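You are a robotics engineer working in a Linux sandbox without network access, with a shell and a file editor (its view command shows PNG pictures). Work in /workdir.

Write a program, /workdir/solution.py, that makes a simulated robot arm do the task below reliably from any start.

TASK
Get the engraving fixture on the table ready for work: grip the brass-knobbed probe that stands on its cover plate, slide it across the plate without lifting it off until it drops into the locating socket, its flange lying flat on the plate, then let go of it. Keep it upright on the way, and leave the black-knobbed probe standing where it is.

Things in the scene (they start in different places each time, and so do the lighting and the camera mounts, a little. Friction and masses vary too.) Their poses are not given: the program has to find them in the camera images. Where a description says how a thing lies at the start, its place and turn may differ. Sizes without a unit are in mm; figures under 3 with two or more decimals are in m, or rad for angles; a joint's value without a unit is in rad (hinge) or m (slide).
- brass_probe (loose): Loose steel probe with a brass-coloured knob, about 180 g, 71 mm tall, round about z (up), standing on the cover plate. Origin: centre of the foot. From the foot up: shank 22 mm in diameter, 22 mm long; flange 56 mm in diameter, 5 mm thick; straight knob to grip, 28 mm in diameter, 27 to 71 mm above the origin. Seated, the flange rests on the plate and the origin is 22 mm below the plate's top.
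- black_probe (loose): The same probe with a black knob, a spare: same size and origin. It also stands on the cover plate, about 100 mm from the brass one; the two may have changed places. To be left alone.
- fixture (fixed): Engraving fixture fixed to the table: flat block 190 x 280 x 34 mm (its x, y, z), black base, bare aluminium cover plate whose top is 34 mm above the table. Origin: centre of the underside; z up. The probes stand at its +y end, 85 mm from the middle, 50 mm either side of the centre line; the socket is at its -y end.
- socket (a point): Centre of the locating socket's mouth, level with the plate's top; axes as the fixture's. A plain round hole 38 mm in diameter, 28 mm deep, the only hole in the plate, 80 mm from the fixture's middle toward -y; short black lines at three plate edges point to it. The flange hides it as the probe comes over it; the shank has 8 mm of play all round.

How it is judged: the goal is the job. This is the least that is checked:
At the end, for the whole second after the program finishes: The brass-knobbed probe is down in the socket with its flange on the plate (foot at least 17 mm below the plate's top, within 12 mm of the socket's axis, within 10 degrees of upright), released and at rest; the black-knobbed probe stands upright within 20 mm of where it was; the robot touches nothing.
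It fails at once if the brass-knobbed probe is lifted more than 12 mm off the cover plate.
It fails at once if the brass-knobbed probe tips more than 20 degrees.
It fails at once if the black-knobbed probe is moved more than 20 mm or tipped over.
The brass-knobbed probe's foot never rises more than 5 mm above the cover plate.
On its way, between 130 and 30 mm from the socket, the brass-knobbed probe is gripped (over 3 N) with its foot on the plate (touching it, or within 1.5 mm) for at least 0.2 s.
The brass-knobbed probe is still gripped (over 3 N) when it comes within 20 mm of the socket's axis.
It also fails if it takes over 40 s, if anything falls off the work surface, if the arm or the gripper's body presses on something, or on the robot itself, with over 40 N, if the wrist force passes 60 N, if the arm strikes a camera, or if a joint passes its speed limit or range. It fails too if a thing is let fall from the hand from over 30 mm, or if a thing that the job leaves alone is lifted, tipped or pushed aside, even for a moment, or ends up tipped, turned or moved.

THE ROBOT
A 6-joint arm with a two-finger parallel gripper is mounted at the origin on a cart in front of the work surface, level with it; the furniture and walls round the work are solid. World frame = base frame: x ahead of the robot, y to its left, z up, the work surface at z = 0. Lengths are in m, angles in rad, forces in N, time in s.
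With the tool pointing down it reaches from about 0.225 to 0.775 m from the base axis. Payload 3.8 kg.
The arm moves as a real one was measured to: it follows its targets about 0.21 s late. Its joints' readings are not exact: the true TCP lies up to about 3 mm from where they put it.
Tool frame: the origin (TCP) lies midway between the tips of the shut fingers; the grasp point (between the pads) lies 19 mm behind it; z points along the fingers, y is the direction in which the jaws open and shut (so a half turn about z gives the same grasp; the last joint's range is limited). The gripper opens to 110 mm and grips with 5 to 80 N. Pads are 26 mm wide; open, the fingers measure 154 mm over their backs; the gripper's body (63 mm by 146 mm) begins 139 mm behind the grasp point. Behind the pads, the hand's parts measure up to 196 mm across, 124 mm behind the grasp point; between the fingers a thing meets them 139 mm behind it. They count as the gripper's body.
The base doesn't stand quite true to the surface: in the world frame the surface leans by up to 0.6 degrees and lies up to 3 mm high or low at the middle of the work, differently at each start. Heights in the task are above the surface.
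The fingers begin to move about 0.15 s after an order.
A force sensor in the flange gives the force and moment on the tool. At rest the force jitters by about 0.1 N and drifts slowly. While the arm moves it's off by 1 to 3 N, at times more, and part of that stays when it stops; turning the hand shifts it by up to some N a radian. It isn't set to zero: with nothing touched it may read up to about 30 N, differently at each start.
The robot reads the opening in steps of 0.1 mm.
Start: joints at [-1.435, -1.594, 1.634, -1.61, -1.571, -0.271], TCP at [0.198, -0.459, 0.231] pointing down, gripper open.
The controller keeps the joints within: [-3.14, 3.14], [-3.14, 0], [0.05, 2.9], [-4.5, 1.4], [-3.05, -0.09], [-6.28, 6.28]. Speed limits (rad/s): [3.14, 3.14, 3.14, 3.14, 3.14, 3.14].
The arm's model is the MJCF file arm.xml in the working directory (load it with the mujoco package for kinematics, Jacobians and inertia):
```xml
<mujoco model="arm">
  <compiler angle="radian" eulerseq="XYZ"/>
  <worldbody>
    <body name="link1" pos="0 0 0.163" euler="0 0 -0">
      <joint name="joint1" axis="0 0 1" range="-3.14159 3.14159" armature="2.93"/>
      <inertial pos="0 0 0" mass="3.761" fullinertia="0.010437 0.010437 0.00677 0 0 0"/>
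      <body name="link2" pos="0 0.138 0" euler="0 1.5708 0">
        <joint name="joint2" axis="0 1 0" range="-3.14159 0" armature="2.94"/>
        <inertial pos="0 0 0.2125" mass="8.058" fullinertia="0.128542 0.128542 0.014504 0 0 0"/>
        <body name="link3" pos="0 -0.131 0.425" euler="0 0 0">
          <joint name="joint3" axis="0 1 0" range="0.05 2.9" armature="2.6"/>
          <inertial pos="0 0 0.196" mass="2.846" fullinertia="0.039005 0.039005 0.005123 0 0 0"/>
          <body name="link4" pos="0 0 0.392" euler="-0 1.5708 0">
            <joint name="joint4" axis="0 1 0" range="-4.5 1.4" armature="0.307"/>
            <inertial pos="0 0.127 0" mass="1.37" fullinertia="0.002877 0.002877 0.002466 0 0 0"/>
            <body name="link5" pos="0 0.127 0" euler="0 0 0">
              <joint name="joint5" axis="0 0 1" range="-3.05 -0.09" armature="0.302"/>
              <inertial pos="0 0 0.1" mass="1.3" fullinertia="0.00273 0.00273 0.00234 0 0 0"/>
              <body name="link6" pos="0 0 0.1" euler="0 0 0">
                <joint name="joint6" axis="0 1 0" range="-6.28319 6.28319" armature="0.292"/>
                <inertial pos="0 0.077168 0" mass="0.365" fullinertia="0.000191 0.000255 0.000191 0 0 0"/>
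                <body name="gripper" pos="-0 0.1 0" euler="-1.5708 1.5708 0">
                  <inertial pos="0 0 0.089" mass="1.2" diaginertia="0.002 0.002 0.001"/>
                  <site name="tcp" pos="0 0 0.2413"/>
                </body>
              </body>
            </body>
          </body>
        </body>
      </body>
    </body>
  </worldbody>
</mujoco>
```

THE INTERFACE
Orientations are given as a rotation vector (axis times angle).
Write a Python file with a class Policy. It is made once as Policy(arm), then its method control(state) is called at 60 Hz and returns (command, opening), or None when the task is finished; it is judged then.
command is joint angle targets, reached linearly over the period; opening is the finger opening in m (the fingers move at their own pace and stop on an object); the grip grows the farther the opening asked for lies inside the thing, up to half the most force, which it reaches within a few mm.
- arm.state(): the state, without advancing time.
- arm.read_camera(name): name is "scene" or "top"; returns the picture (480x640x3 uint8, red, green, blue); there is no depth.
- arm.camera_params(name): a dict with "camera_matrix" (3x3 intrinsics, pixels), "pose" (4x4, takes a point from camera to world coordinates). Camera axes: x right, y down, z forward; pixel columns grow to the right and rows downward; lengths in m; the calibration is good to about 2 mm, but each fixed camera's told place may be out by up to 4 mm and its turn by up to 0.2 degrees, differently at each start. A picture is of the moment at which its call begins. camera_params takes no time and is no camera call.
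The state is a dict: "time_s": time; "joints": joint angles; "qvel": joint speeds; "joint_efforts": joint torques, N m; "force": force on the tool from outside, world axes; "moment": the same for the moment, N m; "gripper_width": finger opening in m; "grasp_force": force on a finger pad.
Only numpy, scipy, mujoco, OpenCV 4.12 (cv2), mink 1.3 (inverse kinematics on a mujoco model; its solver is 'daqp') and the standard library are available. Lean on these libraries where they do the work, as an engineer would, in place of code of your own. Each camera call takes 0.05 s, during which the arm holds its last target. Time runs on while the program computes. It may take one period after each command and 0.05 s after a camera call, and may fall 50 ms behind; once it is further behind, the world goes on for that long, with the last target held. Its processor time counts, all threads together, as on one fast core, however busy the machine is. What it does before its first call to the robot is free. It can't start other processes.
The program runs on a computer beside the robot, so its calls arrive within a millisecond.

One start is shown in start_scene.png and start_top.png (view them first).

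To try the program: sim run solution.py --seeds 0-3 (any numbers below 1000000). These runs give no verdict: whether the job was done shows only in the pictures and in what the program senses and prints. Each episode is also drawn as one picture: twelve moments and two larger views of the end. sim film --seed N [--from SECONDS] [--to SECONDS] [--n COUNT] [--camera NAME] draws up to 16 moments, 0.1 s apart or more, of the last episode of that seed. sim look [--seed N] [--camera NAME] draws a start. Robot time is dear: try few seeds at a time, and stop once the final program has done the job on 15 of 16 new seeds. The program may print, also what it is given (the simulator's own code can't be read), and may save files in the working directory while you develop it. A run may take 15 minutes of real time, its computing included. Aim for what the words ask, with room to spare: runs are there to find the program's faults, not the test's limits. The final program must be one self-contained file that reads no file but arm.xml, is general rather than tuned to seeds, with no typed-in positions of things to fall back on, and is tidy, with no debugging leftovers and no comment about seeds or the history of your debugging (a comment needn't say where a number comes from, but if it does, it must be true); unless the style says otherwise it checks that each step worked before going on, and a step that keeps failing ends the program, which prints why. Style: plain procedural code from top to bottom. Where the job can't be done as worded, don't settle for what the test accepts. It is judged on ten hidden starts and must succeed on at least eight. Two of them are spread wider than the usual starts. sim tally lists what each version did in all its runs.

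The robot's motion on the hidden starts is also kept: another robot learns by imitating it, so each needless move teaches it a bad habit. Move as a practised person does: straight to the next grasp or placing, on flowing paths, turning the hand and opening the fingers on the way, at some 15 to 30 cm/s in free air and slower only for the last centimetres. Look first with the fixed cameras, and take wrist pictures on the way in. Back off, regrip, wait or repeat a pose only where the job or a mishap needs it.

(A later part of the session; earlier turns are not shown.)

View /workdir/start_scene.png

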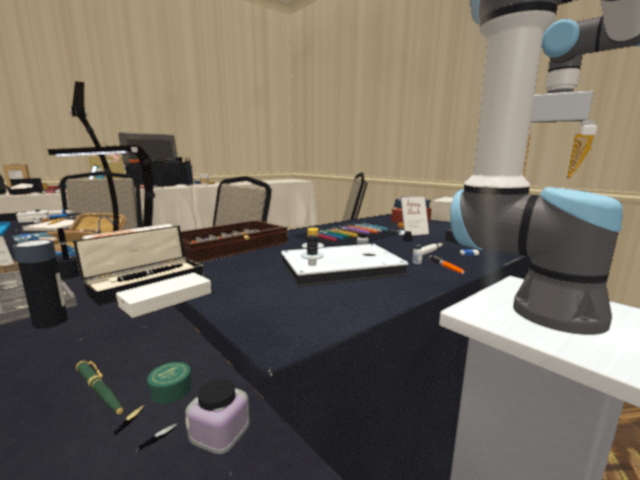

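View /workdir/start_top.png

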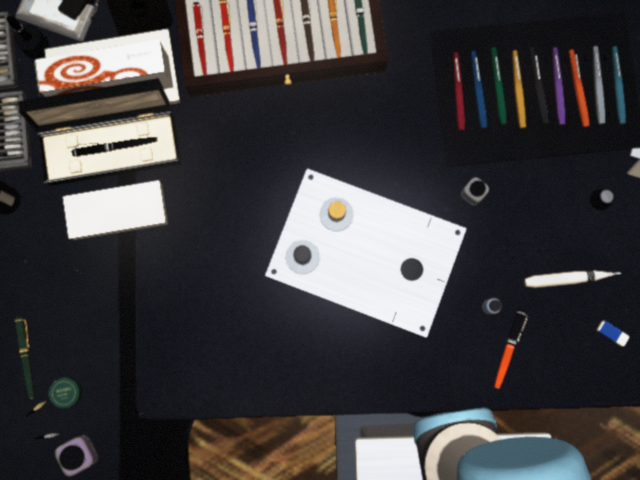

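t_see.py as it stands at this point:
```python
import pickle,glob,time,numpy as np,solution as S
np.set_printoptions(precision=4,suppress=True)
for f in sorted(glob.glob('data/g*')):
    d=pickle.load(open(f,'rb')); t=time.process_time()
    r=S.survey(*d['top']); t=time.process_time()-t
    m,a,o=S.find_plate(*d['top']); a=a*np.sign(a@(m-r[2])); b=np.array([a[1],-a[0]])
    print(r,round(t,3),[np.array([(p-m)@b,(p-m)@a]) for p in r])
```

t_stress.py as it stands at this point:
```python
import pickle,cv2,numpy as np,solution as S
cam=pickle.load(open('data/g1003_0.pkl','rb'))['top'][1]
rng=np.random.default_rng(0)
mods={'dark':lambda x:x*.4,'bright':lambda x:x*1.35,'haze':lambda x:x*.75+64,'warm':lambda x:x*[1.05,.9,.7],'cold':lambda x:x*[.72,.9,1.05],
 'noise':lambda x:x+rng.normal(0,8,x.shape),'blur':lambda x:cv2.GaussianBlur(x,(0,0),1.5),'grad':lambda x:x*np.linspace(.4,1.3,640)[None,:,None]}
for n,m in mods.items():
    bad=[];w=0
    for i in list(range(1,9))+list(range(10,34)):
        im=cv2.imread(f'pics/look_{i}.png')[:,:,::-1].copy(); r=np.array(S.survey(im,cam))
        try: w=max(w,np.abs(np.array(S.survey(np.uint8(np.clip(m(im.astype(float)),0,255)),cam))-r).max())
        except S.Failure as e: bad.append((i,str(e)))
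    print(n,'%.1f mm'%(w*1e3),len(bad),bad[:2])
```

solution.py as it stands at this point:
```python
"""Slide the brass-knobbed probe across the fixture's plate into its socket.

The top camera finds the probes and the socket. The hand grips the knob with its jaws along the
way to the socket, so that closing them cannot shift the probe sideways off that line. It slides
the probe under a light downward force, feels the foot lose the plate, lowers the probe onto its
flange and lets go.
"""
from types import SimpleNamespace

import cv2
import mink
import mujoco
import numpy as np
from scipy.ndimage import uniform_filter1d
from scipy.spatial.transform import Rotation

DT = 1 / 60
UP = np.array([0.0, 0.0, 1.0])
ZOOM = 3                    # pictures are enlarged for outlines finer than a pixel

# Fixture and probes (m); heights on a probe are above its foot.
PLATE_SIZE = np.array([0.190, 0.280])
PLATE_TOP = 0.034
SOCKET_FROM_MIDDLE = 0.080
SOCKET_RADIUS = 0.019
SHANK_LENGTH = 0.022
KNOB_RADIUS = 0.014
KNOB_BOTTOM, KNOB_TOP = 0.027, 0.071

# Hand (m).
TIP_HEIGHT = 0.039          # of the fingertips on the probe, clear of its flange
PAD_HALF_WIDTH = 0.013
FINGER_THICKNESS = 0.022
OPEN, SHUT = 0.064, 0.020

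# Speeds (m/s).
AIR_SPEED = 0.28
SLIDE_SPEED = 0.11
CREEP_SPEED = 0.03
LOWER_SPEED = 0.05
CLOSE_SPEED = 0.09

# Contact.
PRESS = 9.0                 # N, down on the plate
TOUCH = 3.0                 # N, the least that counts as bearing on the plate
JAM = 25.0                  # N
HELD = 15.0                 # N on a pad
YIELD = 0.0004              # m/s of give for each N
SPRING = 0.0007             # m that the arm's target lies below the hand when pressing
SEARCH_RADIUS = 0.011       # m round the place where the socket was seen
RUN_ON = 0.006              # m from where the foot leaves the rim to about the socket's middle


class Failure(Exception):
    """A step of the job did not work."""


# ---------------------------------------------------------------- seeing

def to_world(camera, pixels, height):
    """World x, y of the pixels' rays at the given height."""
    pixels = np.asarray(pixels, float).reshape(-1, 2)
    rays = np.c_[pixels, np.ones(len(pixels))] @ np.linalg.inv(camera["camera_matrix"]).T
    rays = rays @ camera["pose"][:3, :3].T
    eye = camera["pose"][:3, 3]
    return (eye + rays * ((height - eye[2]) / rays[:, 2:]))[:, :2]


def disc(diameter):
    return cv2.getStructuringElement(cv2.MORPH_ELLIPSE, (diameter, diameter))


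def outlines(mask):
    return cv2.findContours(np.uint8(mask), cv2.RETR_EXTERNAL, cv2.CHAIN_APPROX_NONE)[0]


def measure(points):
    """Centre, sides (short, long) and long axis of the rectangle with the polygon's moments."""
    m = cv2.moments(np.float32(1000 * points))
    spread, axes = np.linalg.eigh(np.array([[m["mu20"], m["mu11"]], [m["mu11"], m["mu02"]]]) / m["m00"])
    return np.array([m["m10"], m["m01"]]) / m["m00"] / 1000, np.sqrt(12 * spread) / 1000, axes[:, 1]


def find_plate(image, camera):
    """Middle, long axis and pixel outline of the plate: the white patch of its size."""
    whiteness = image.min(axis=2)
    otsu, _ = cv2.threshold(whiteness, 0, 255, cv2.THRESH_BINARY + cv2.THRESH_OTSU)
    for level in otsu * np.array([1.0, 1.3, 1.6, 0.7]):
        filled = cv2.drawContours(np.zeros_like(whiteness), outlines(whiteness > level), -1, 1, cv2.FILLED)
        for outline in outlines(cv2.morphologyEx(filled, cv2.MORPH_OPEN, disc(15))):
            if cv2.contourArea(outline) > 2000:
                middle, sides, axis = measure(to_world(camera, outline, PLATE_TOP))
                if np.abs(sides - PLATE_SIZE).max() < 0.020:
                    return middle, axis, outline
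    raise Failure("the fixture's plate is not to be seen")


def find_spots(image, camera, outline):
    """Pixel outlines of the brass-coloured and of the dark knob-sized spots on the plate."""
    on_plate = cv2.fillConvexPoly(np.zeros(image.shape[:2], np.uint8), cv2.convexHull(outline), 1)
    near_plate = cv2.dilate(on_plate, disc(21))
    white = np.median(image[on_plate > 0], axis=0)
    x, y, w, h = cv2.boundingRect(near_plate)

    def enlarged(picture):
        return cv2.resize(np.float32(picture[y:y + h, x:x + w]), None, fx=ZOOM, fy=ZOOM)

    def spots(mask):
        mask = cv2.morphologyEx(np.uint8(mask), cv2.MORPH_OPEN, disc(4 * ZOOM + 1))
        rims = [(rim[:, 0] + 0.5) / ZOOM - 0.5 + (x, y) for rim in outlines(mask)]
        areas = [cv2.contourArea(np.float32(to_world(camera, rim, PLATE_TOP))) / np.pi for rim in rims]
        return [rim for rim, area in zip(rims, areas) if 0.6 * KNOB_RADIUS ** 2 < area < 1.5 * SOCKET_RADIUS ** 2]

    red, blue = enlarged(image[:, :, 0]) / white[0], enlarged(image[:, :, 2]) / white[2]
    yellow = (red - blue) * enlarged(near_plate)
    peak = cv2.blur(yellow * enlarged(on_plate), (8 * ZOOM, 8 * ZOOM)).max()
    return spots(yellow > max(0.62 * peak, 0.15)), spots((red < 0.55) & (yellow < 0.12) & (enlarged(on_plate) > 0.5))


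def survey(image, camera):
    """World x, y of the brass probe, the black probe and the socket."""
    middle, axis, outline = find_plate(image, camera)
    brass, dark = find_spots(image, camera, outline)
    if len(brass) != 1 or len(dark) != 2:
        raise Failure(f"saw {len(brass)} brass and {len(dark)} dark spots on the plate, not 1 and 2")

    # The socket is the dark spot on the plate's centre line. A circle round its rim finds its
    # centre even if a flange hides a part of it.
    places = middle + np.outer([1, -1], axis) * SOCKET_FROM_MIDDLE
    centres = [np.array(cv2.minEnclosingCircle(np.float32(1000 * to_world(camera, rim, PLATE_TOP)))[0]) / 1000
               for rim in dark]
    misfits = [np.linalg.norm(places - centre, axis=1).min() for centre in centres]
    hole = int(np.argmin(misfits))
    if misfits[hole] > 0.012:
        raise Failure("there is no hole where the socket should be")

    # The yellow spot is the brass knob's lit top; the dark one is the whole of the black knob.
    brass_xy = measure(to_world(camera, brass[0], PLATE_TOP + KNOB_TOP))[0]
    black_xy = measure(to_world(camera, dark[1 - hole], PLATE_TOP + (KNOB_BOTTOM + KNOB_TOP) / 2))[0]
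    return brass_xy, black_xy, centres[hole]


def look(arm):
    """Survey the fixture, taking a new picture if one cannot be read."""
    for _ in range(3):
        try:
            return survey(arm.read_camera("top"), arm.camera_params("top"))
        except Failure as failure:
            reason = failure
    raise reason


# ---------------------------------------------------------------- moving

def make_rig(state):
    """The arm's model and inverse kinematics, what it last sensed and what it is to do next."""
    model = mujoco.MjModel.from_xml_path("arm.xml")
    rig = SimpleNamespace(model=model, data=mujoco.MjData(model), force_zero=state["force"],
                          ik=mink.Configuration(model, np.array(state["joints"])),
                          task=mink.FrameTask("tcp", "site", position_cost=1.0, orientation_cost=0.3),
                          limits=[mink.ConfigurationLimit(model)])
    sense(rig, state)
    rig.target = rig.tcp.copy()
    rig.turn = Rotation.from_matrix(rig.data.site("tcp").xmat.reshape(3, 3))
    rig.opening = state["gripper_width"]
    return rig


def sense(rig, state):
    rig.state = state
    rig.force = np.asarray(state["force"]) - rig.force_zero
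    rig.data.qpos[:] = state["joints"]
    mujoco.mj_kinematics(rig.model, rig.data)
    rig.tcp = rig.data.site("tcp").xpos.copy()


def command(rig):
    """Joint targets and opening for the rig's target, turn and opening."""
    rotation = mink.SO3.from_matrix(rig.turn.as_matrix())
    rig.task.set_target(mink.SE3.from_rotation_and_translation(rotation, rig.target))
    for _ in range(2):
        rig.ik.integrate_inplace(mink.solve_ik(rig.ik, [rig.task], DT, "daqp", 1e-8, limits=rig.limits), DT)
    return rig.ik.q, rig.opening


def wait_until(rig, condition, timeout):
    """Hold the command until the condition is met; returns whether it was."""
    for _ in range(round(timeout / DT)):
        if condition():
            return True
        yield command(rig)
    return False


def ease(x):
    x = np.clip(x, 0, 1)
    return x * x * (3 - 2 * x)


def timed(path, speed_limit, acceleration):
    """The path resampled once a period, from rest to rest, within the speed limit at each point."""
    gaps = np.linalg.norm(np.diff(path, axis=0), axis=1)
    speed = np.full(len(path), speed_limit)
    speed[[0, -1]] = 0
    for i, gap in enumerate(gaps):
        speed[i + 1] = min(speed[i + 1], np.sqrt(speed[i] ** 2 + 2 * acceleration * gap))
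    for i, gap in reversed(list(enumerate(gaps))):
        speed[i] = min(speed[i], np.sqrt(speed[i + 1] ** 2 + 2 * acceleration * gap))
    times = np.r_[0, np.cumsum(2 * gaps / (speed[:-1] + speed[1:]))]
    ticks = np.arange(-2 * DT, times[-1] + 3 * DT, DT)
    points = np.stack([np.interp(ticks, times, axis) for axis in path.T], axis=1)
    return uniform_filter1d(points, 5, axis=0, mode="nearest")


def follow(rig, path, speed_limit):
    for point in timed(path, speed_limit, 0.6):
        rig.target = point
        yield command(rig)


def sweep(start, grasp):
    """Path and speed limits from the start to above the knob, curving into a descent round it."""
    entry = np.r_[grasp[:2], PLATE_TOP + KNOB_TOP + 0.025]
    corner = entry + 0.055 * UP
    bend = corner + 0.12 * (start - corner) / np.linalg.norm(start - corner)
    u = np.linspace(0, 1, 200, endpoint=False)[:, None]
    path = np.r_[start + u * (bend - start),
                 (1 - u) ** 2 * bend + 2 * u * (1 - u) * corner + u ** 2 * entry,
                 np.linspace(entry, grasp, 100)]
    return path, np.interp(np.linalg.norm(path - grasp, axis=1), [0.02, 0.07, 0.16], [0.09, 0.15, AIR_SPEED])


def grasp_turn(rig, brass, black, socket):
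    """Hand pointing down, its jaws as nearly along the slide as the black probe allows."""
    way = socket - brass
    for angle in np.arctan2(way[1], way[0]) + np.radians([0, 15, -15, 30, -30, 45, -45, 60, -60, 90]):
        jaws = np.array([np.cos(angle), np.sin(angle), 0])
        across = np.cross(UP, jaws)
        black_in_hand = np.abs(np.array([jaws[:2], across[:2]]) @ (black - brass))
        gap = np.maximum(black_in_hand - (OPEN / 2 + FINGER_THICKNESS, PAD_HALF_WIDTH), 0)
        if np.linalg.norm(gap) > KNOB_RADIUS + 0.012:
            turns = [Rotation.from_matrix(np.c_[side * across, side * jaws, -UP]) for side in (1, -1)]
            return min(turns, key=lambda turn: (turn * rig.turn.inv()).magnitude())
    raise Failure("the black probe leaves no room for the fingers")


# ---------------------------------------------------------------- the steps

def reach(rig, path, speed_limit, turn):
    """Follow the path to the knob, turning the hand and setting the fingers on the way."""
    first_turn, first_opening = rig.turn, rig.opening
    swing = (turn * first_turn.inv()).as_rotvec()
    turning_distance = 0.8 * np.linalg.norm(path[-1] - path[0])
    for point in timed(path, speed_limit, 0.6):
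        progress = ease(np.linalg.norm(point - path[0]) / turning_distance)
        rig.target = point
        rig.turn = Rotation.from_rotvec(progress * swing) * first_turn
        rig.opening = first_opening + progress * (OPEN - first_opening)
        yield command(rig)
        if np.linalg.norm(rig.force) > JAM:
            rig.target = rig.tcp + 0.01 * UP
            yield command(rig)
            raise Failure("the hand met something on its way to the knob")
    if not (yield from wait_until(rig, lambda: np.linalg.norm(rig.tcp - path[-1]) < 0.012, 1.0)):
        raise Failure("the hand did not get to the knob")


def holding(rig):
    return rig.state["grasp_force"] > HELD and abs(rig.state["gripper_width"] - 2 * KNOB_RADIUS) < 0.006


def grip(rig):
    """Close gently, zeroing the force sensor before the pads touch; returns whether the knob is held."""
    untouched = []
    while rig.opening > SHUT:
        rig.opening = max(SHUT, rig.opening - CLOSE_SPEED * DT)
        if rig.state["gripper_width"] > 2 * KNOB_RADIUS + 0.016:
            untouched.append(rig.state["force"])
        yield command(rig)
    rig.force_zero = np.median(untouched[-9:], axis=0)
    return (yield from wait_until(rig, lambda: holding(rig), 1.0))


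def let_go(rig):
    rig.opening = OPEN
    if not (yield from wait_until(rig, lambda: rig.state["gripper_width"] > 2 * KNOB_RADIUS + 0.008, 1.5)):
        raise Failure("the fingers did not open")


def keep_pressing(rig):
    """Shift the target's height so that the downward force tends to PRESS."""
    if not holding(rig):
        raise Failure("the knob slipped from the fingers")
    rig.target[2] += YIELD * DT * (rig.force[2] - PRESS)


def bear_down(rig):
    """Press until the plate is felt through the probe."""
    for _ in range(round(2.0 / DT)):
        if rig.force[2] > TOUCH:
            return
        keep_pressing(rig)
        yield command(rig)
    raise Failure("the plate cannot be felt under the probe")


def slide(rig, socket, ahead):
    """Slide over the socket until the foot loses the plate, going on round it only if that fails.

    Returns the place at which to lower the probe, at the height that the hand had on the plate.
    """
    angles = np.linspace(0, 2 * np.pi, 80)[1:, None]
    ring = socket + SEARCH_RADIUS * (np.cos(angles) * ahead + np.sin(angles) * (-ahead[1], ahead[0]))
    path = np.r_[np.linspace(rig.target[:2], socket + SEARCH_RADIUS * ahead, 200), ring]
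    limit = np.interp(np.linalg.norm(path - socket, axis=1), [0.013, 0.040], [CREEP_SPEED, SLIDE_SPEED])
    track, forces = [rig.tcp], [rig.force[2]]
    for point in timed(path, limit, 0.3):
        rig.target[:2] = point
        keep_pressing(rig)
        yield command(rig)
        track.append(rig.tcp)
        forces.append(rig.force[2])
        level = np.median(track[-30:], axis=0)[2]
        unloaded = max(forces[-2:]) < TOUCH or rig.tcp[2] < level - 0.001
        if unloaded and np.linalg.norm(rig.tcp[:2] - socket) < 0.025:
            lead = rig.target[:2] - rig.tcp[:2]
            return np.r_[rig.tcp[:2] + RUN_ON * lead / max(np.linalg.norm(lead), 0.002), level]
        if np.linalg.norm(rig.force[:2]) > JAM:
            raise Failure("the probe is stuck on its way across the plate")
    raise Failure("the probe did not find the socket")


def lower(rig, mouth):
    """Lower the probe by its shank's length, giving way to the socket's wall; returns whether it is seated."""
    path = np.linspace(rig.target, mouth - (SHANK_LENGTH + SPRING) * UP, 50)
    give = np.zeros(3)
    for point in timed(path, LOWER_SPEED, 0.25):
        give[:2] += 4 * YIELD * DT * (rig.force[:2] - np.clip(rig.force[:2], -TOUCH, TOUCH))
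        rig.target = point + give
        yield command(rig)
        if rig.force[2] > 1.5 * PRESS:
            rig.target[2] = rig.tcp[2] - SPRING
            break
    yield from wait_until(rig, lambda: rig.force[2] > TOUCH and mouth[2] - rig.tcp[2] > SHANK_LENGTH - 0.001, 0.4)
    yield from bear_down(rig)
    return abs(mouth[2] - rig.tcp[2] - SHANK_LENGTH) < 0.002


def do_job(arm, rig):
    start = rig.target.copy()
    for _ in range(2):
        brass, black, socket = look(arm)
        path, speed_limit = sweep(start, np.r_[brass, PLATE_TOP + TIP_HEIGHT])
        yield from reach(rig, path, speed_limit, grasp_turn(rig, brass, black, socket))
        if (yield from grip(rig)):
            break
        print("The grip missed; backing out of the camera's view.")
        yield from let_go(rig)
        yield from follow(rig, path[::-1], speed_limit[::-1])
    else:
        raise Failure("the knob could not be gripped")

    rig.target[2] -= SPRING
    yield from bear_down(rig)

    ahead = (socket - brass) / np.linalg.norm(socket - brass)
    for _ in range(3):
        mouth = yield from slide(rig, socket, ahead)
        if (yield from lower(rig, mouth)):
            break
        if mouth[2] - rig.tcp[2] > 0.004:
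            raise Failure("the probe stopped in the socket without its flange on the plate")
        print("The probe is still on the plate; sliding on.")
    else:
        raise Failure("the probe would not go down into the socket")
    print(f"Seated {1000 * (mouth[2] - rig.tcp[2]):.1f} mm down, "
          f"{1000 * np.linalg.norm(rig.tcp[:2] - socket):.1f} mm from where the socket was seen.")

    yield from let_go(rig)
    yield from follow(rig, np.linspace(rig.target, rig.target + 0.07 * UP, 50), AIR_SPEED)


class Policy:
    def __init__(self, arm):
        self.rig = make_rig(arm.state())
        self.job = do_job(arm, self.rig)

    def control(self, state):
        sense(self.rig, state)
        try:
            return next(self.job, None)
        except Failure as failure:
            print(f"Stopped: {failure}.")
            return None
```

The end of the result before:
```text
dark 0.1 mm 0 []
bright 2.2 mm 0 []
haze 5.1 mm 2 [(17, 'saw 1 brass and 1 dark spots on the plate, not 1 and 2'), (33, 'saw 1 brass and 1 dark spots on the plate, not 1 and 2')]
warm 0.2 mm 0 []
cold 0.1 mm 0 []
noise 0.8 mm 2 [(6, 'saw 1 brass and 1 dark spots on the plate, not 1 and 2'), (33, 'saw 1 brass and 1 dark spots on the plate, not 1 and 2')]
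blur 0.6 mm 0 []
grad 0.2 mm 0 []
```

```bash
cd /workdir; python3 - <<'E'
import pickle,cv2,numpy as np,solution as S
cam=pickle.load(open('data/g1003_0.pkl','rb'))['top'][1]
def px(p,z):
    q=cam['camera_matrix']@(np.linalg.inv(cam['pose'])@np.r_[p,z,1])[:3]; return q[:2]/q[2]
out=[]
for i in list(range(1,9))+list(range(10,34)):
    im=cv2.imread(f'pics/look_{i}.png')[:,:,::-1].copy(); b,k,s=S.survey(im,cam)
    m,a,o=S.find_plate(im,cam); mk=cv2.fillConvexPoly(np.zeros((480,640),np.uint8),cv2.convexHull(o),1); w=np.median(im[mk>0],axis=0)
    u,v=np.int32(px(k,.105).round()); p=im[v-5:v+6,u-5:u+6]/w
    fl=np.median([im[tuple(np.int32(px(k+.023*np.array([np.cos(t),np.sin(t)]),.061).round())[::-1])][0]/w[0] for t in np.arange(0,6.2,.3)])
    out.append((i,p[...,0].max(),(p[...,0]-p[...,2]).max(),fl))
o=np.array(out); np.set_printoptions(precision=2,suppress=True); print(o[np.argsort(-o[:,1])][:6], o[:,2].max(), np.sort(o[:,3])[:5])
s=open('solution.py').read()
old=s[s.index("    return spots(yellow > max"):s.index("\n\ndef survey")]
s=s.replace(old,'''    brass = spots(yellow > max(0.62 * peak, 0.15))
    # Glare can pale the black knob and shade can darken the flanges, so several levels are tried.
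    for level in (0.55, 0.65, 0.45, 0.75, 0.35):
        dark = spots((red < level) & (yellow < 0.15) & (enlarged(on_plate) > 0.5))
        if len(dark) == 2:
            break
    return brass, dark
''')
s=s.replace('''    middle, axis, outline = find_plate(image, camera)
    brass, dark''','''    image = cv2.GaussianBlur(image, (3, 3), 0)
    middle, axis, outline = find_plate(image, camera)
    brass, dark''')
s=s.replace("        mask = cv2.morphologyEx(np.uint8(mask), cv2.MORPH_OPEN, disc(4 * ZOOM + 1))\n","        filled = cv2.morphologyEx(np.uint8(mask), cv2.MORPH_CLOSE, disc(ZOOM))\n        mask = cv2.morphologyEx(filled, cv2.MORPH_OPEN, disc(4 * ZOOM + 1))\n") if False else s
open('solution.py','w').write(s)
E
python3 t_stress.py; python3 t_see.py
```

```text
[[ 7.    0.58  0.01  0.92]
 [22.    0.58  0.02  0.96]
 [27.    0.56  0.01  0.9 ]
 [24.    0.55  0.07  0.93]
 [33.    0.51  0.1   0.98]
 [17.    0.5   0.04  0.94]] 0.09607603767003836 [0.83 0.83 0.84 0.85 0.86]
dark 0.1 mm 0 []
bright 2.0 mm 0 []
haze 1.0 mm 0 []
warm 0.1 mm 0 []
cold 0.2 mm 0 []
noise 0.2 mm 0 []
blur 0.5 mm 0 []
grad 0.2 mm 0 []
(array([0.6121, 0.2131]), array([0.5564, 0.3448]), array([0.5337, 0.1681])) 0.098 [array([ 0.0552, -0.0087]), array([-0.0464,  0.092 ]), array([-0.0003, -0.0801])]
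(array([0.5616, 0.3108]), array([0.4838, 0.3464]), array([0.4754, 0.1713])) 0.03 [array([0.0362, 0.0796]), array([-0.0489,  0.0881]), array([-0.    , -0.0803])]
(array([0.5758, 0.1578]), array([0.4756, 0.2404]), array([0.5406, 0.0805])) 0.028 [array([ 0.0402, -0.0052]), array([-0.0541,  0.0839]), array([-0.0001, -0.0799])]
(array([0.4232, 0.4099]), array([0.3442, 0.36  ]), array([0.4493, 0.2244])) 0.032 [array([0.0404, 0.103 ]), array([-0.0511,  0.0838]), array([ 0.0001, -0.0799])]
```

```bash
cd /workdir; sed -i 's/(0.55, 0.65, 0.45, 0.75, 0.35)/(0.65, 0.55, 0.75, 0.45)/' solution.py; python3 t_stress.py; sim run solution.py --seeds 1000-1003
```

```text
dark 0.1 mm 0 []
bright 1.4 mm 0 []
haze 0.2 mm 0 []
warm 0.1 mm 0 []
cold 0.1 mm 0 []
noise 0.2 mm 0 []
blur 0.3 mm 0 []
grad 0.2 mm 0 []
seed 1000: ran (9.33 s)
  peaks (forces smoothed over 0.04 s; joint_speed as a share of its limit): {'wrist_N': 13.41, 'joint_speed': 0.29}
  printed:
    Seated 21.7 mm down, 0.7 mm from where the socket was seen.
seed 1001: ran (10.32 s)
  peaks (forces smoothed over 0.04 s; joint_speed as a share of its limit): {'wrist_N': 9.73, 'joint_speed': 0.25}
  printed:
    Seated 21.9 mm down, 6.5 mm from where the socket was seen.
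seed 1002: ran (10.07 s)
  peaks (forces smoothed over 0.04 s; joint_speed as a share of its limit): {'wrist_N': 10.36, 'joint_speed': 0.25}
  printed:
    Seated 21.7 mm down, 4.7 mm from where the socket was seen.
seed 1003: ran (10.47 s)
  peaks (forces smoothed over 0.04 s; joint_speed as a share of its limit): {'wrist_N': 11.1, 'joint_speed': 0.25}
  printed:
    Seated 21.9 mm down, 3.9 mm from where the socket was seen.
seed 1000 drawn, picture: /workdir/pics/film_14_1000.png
seed 1001 drawn, picture: /workdir/pics/film_14_1001.png
seed 1002 drawn, picture: /workdir/pics/film_14_1002.png
seed 1003 drawn, picture: /workdir/pics/film_14_1003.png
4 run
```

View /workdir/pics/film_14_1001.png

```bash
cd /workdir; sim film --seed 1001 --from 4.4 --to 5.3 --n 4 --camera scene; sim film --seed 1002 --from 4.2 --to 5.1 --n 4 --camera scene; python3 -c "
import cv2,glob,numpy as np
rows=[]
for f in sorted(glob.glob('pics/part_*_100[12].png')):
    im=cv2.imread(f); rows.append(np.hstack([cv2.resize(im[y+170:y+280,x+210:x+370],None,fx=3,fy=3,interpolation=cv2.INTER_CUBIC) for y in (0,450) for x in (0,600)]))
cv2.imwrite('m.png',cv2.convertScaleAbs(np.vstack(rows),alpha=1.5))"
```

View /workdir/m.png

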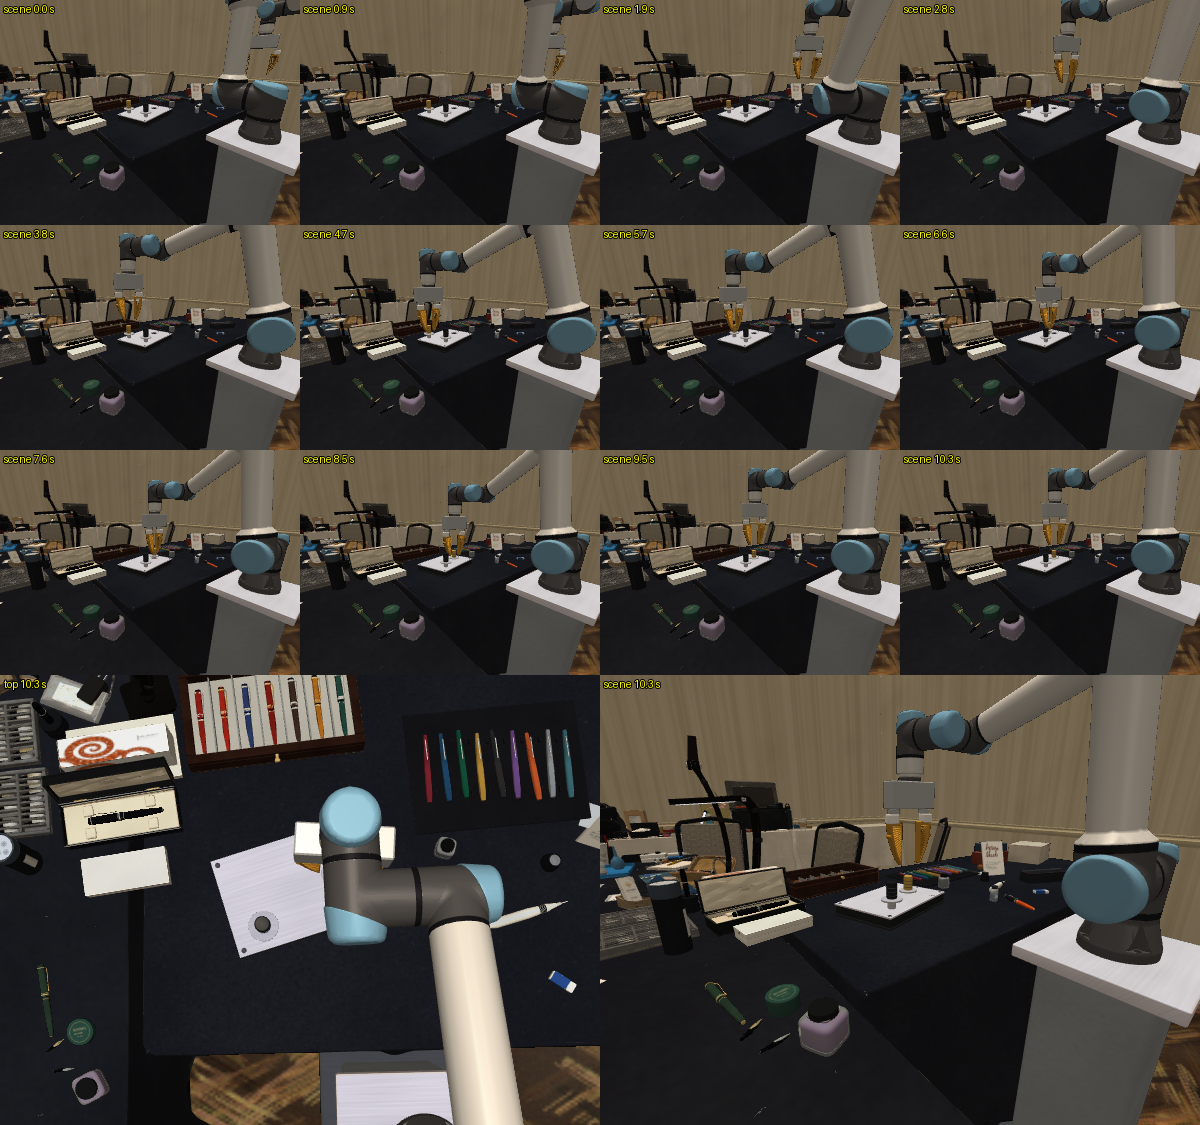

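```text
picture: /workdir/pics/part_1_1001.png
picture: /workdir/pics/part_2_1002.png
```

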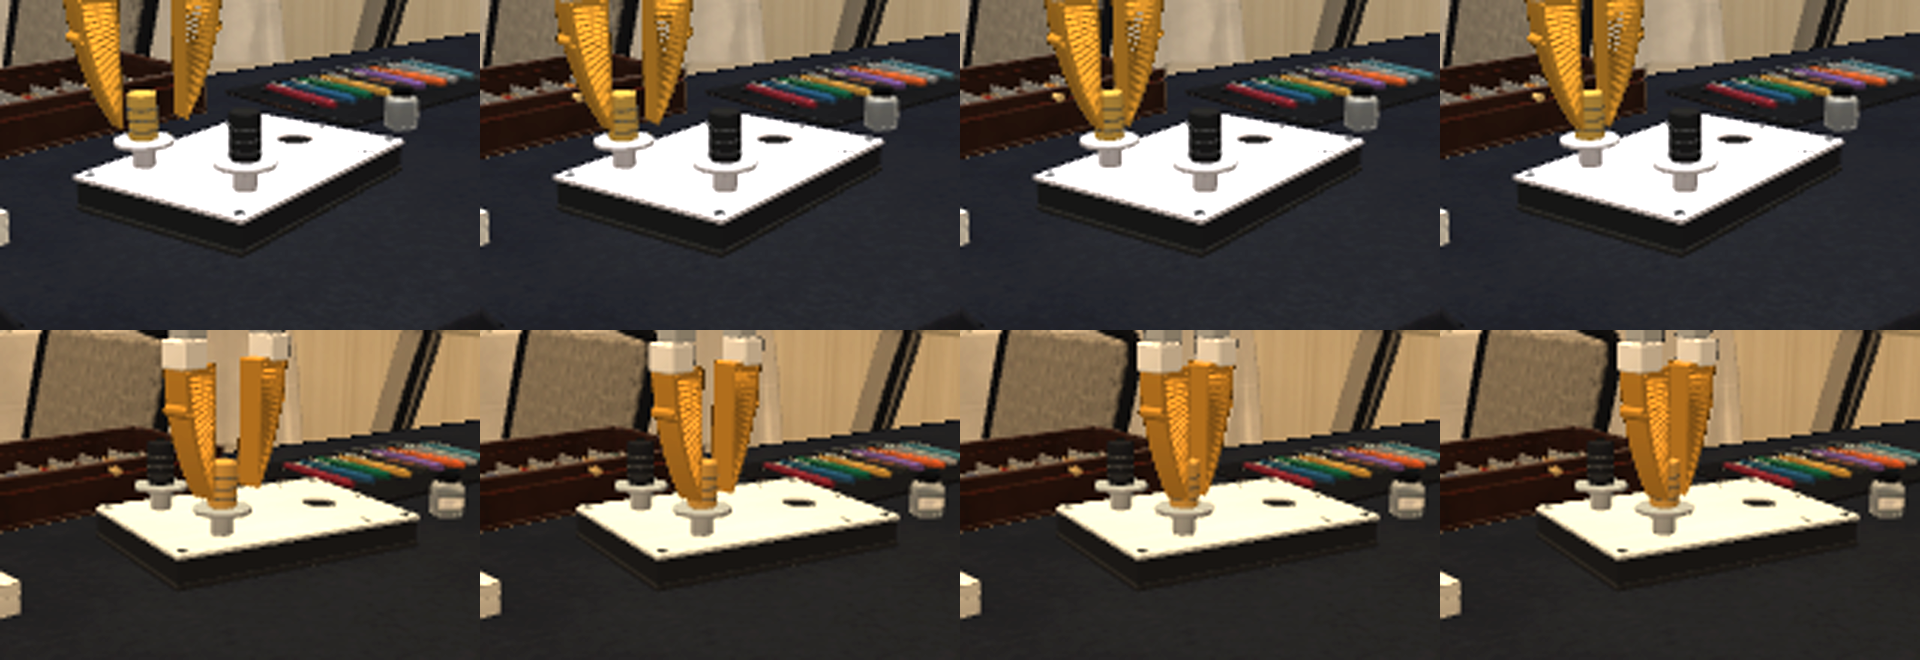

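```bash
cd /workdir; sim run solution.py --seeds 1004-1009 | grep -v drawn
```

```text
seed 1004: ran (8.88 s)
  peaks (forces smoothed over 0.04 s; joint_speed as a share of its limit): {'wrist_N': 14.71, 'joint_speed': 0.3}
  printed:
    Seated 22.0 mm down, 3.9 mm from where the socket was seen.
seed 1005: ran (9.67 s)
  peaks (forces smoothed over 0.04 s; joint_speed as a share of its limit): {'wrist_N': 10.33, 'joint_speed': 0.24}
  printed:
    Seated 21.9 mm down, 3.1 mm from where the socket was seen.
seed 1006: ran (10.67 s)
  peaks (forces smoothed over 0.04 s; joint_speed as a share of its limit): {'wrist_N': 9.39, 'joint_speed': 0.23}
  printed:
    Seated 21.8 mm down, 2.8 mm from where the socket was seen.
seed 1007: ran (9.22 s)
  peaks (forces smoothed over 0.04 s; joint_speed as a share of its limit): {'wrist_N': 14.28, 'joint_speed': 0.27}
  printed:
    Seated 21.8 mm down, 0.9 mm from where the socket was seen.
seed 1008: ran (9.22 s)
  peaks (forces smoothed over 0.04 s; joint_speed as a share of its limit): {'wrist_N': 13.93, 'joint_speed': 0.49}
  printed:
    Seated 21.6 mm down, 4.3 mm from where the socket was seen.
seed 1009: ran (8.67 s)
  peaks (forces smoothed over 0.04 s; joint_speed as a share of its limit): {'wrist_N': 13.52, 'joint_speed': 0.24}
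  printed:
    Seated 22.0 mm down, 3.3 mm from where the socket was seen.
6 run
```

```bash
cd /workdir; sim run solution.py --seeds 1010-1015 | grep -v drawn; python3 -c "
import cv2,glob,numpy as np
t=[]
for s in range(1000,1016):
    im=cv2.imread(glob.glob(f'pics/film_*_{s}.png')[0]); c=cv2.resize(im[675+160:675+280,600+200:600+360],None,fx=3,fy=3,interpolation=cv2.INTER_CUBIC)
    c=cv2.convertScaleAbs(c,alpha=1.3); cv2.putText(c,str(s),(5,350),0,.7,(0,255,255),2); t.append(c)
cv2.imwrite('m.png',np.vstack([np.hstack(t[i:i+4]) for i in range(0,16,4)]))"; sim tally
```

View /workdir/m.png

```text
seed 1010: ran (9.33 s)
  peaks (forces smoothed over 0.04 s; joint_speed as a share of its limit): {'wrist_N': 10.71, 'joint_speed': 0.23}
  printed:
    Seated 21.9 mm down, 0.8 mm from where the socket was seen.
seed 1011: ran (9.97 s)
  peaks (forces smoothed over 0.04 s; joint_speed as a share of its limit): {'wrist_N': 12.64, 'joint_speed': 0.3}
  printed:
    Seated 22.0 mm down, 0.2 mm from where the socket was seen.
seed 1012: ran (8.72 s)
  peaks (forces smoothed over 0.04 s; joint_speed as a share of its limit): {'wrist_N': 12.29, 'joint_speed': 0.25}
  printed:
    Seated 21.7 mm down, 1.8 mm from where the socket was seen.
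seed 1013: ran (10.53 s)
  peaks (forces smoothed over 0.04 s; joint_speed as a share of its limit): {'wrist_N': 9.98, 'joint_speed': 0.23}
  printed:
    Seated 21.8 mm down, 0.5 mm from where the socket was seen.
seed 1014: ran (9.62 s)
  peaks (forces smoothed over 0.04 s; joint_speed as a share of its limit): {'wrist_N': 12.89, 'joint_speed': 0.54}
  printed:
    Seated 21.7 mm down, 0.2 mm from where the socket was seen.
seed 1015: ran (10.03 s)
  peaks (forces smoothed over 0.04 s; joint_speed as a share of its limit): {'wrist_N': 11.19, 'joint_speed': 0.24}
  printed:
    Seated 21.9 mm down, 0.1 mm from where the socket was seen.
6 run
version 1, grab.py: 4 runs, on seeds 0-3; peak wrist force 0 N, highest fall 0 mm, largest shift of a thing to be left alone 0 mm
version 2, dev.py: 1 runs, on seeds 1; peak wrist force 22 N, highest fall 0 mm, largest shift of a thing to be left alone 0 mm
version 3, dev.py: 2 runs, on seeds 3-4; peak wrist force 15 N, highest fall 0 mm, largest shift of a thing to be left alone 0 mm
version 4, devA.py: 1 runs, on seeds 2; peak wrist force 10 N, highest fall 0 mm, largest shift of a thing to be left alone 0 mm
version 5, devB.py: 1 runs, on seeds 5; peak wrist force 13 N, highest fall 0 mm, largest shift of a thing to be left alone 0 mm
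version 6, devC.py: 1 runs, on seeds 6; peak wrist force 21 N, highest fall 0 mm, largest shift of a thing to be left alone 0 mm
version 7, solution.py as it stands: 16 runs, on seeds 1000-1015; peak wrist force 15 N, highest fall 0 mm, largest shift of a thing to be left alone 0 mm
```

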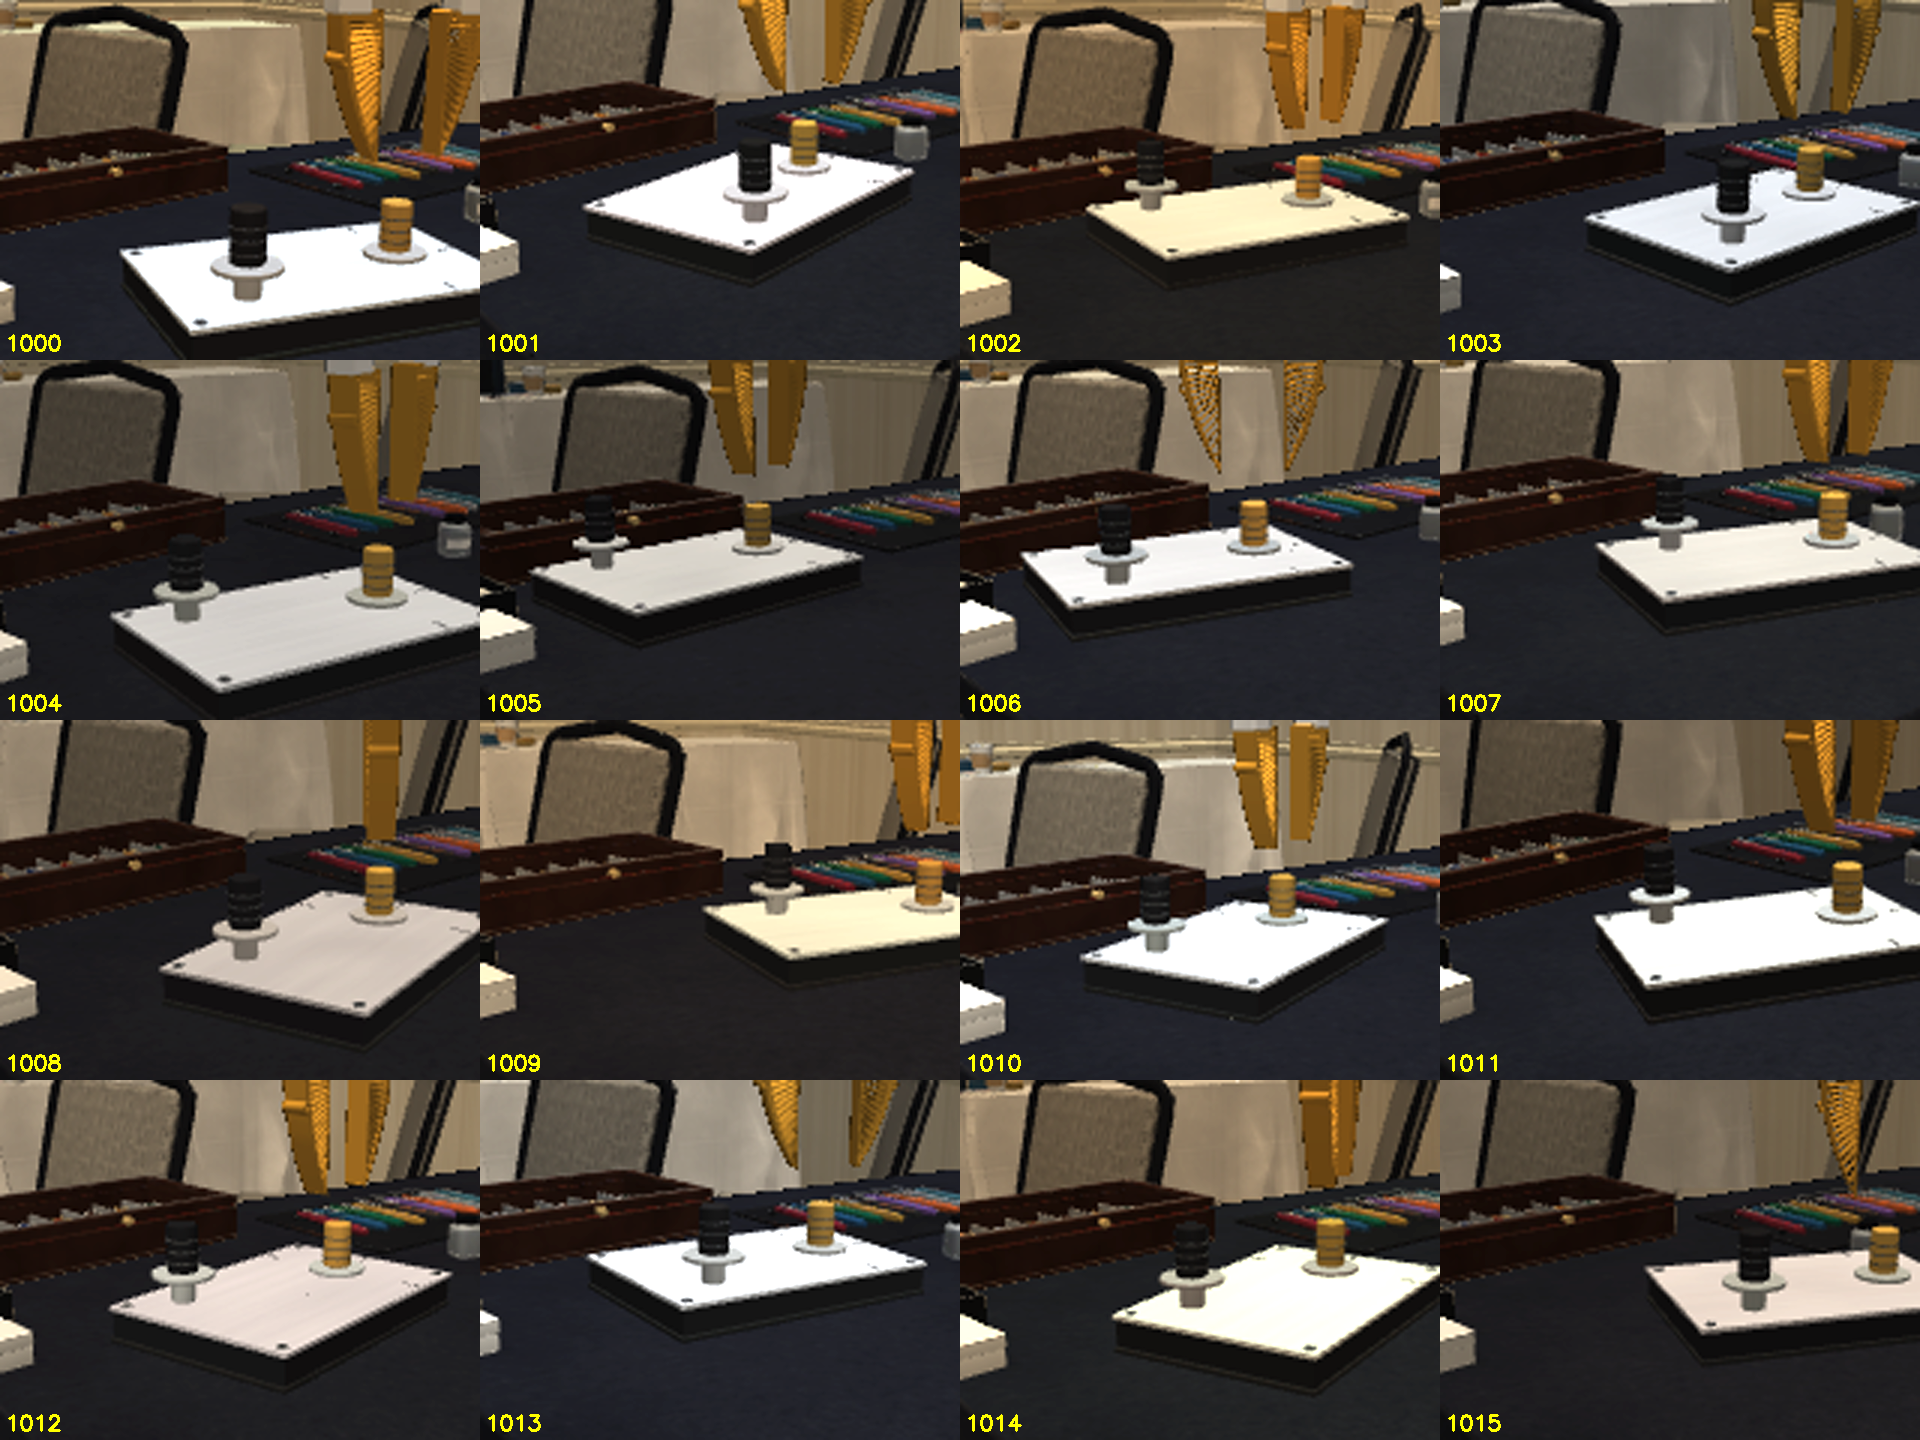

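```bash
cd /workdir; python3 - <<'E'
import numpy as np, solution as S
q0=np.array([-1.435,-1.594,1.634,-1.61,-1.571,-0.271]); res=[]
for x in (.28,.35,.5,.7):
  for y in (0.0,.1,.25,.45):
    if np.hypot(x,y)>.77: continue
    for ang in np.radians(np.arange(-180,1,12)):
        rig=S.make_rig(dict(joints=q0,force=np.zeros(3),gripper_width=.11)); b=np.array([x,y]); s=b+.08*np.array([np.cos(ang),np.sin(ang)])
        path,lim=S.sweep(rig.target.copy(),np.r_[b,.073]); Q=[q0]
        for q,o in S.reach(rig,path,lim,S.grasp_turn(rig,b,b+1,s)):
            Q.append(q); S.sense(rig,dict(joints=q,force=np.zeros(3)))
        res.append((np.abs(np.diff(Q,axis=0)).max()*60/3.14,x,y,np.degrees(ang),np.linalg.norm(path[:,:2],axis=1).min(),np.abs(np.array(Q)[:,5]).max()))
r=np.array(res); np.set_printoptions(precision=2,suppress=True); print(r[np.argsort(-r[:,0])][:6], r[:,4].min(), r[:,5].max())
E
rm -rf dev*.py see.py move.py logtail.py grab.py t_*.py plot.py m.png m2.png p.png data __pycache__; ls; sim tally | tail -1
```

```text
[[  0.66   0.35   0.   -60.     0.33   2.23]
 [  0.64   0.28   0.45 -60.     0.24   3.38]
 [  0.63   0.28   0.   -60.     0.28   2.12]
 [  0.63   0.5    0.   -60.     0.42   2.35]
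 [  0.61   0.28   0.25 -60.     0.25   2.98]
 [  0.61   0.28   0.45 -48.     0.24   3.17]] 0.23838172588218018 3.376582147469196
arm.xml
pics
solution.py
start_scene.png
start_top.png
version 7, solution.py as it stands: 16 runs, on seeds 1000-1015; peak wrist force 15 N, highest fall 0 mm, largest shift of a thing to be left alone 0 mm
```

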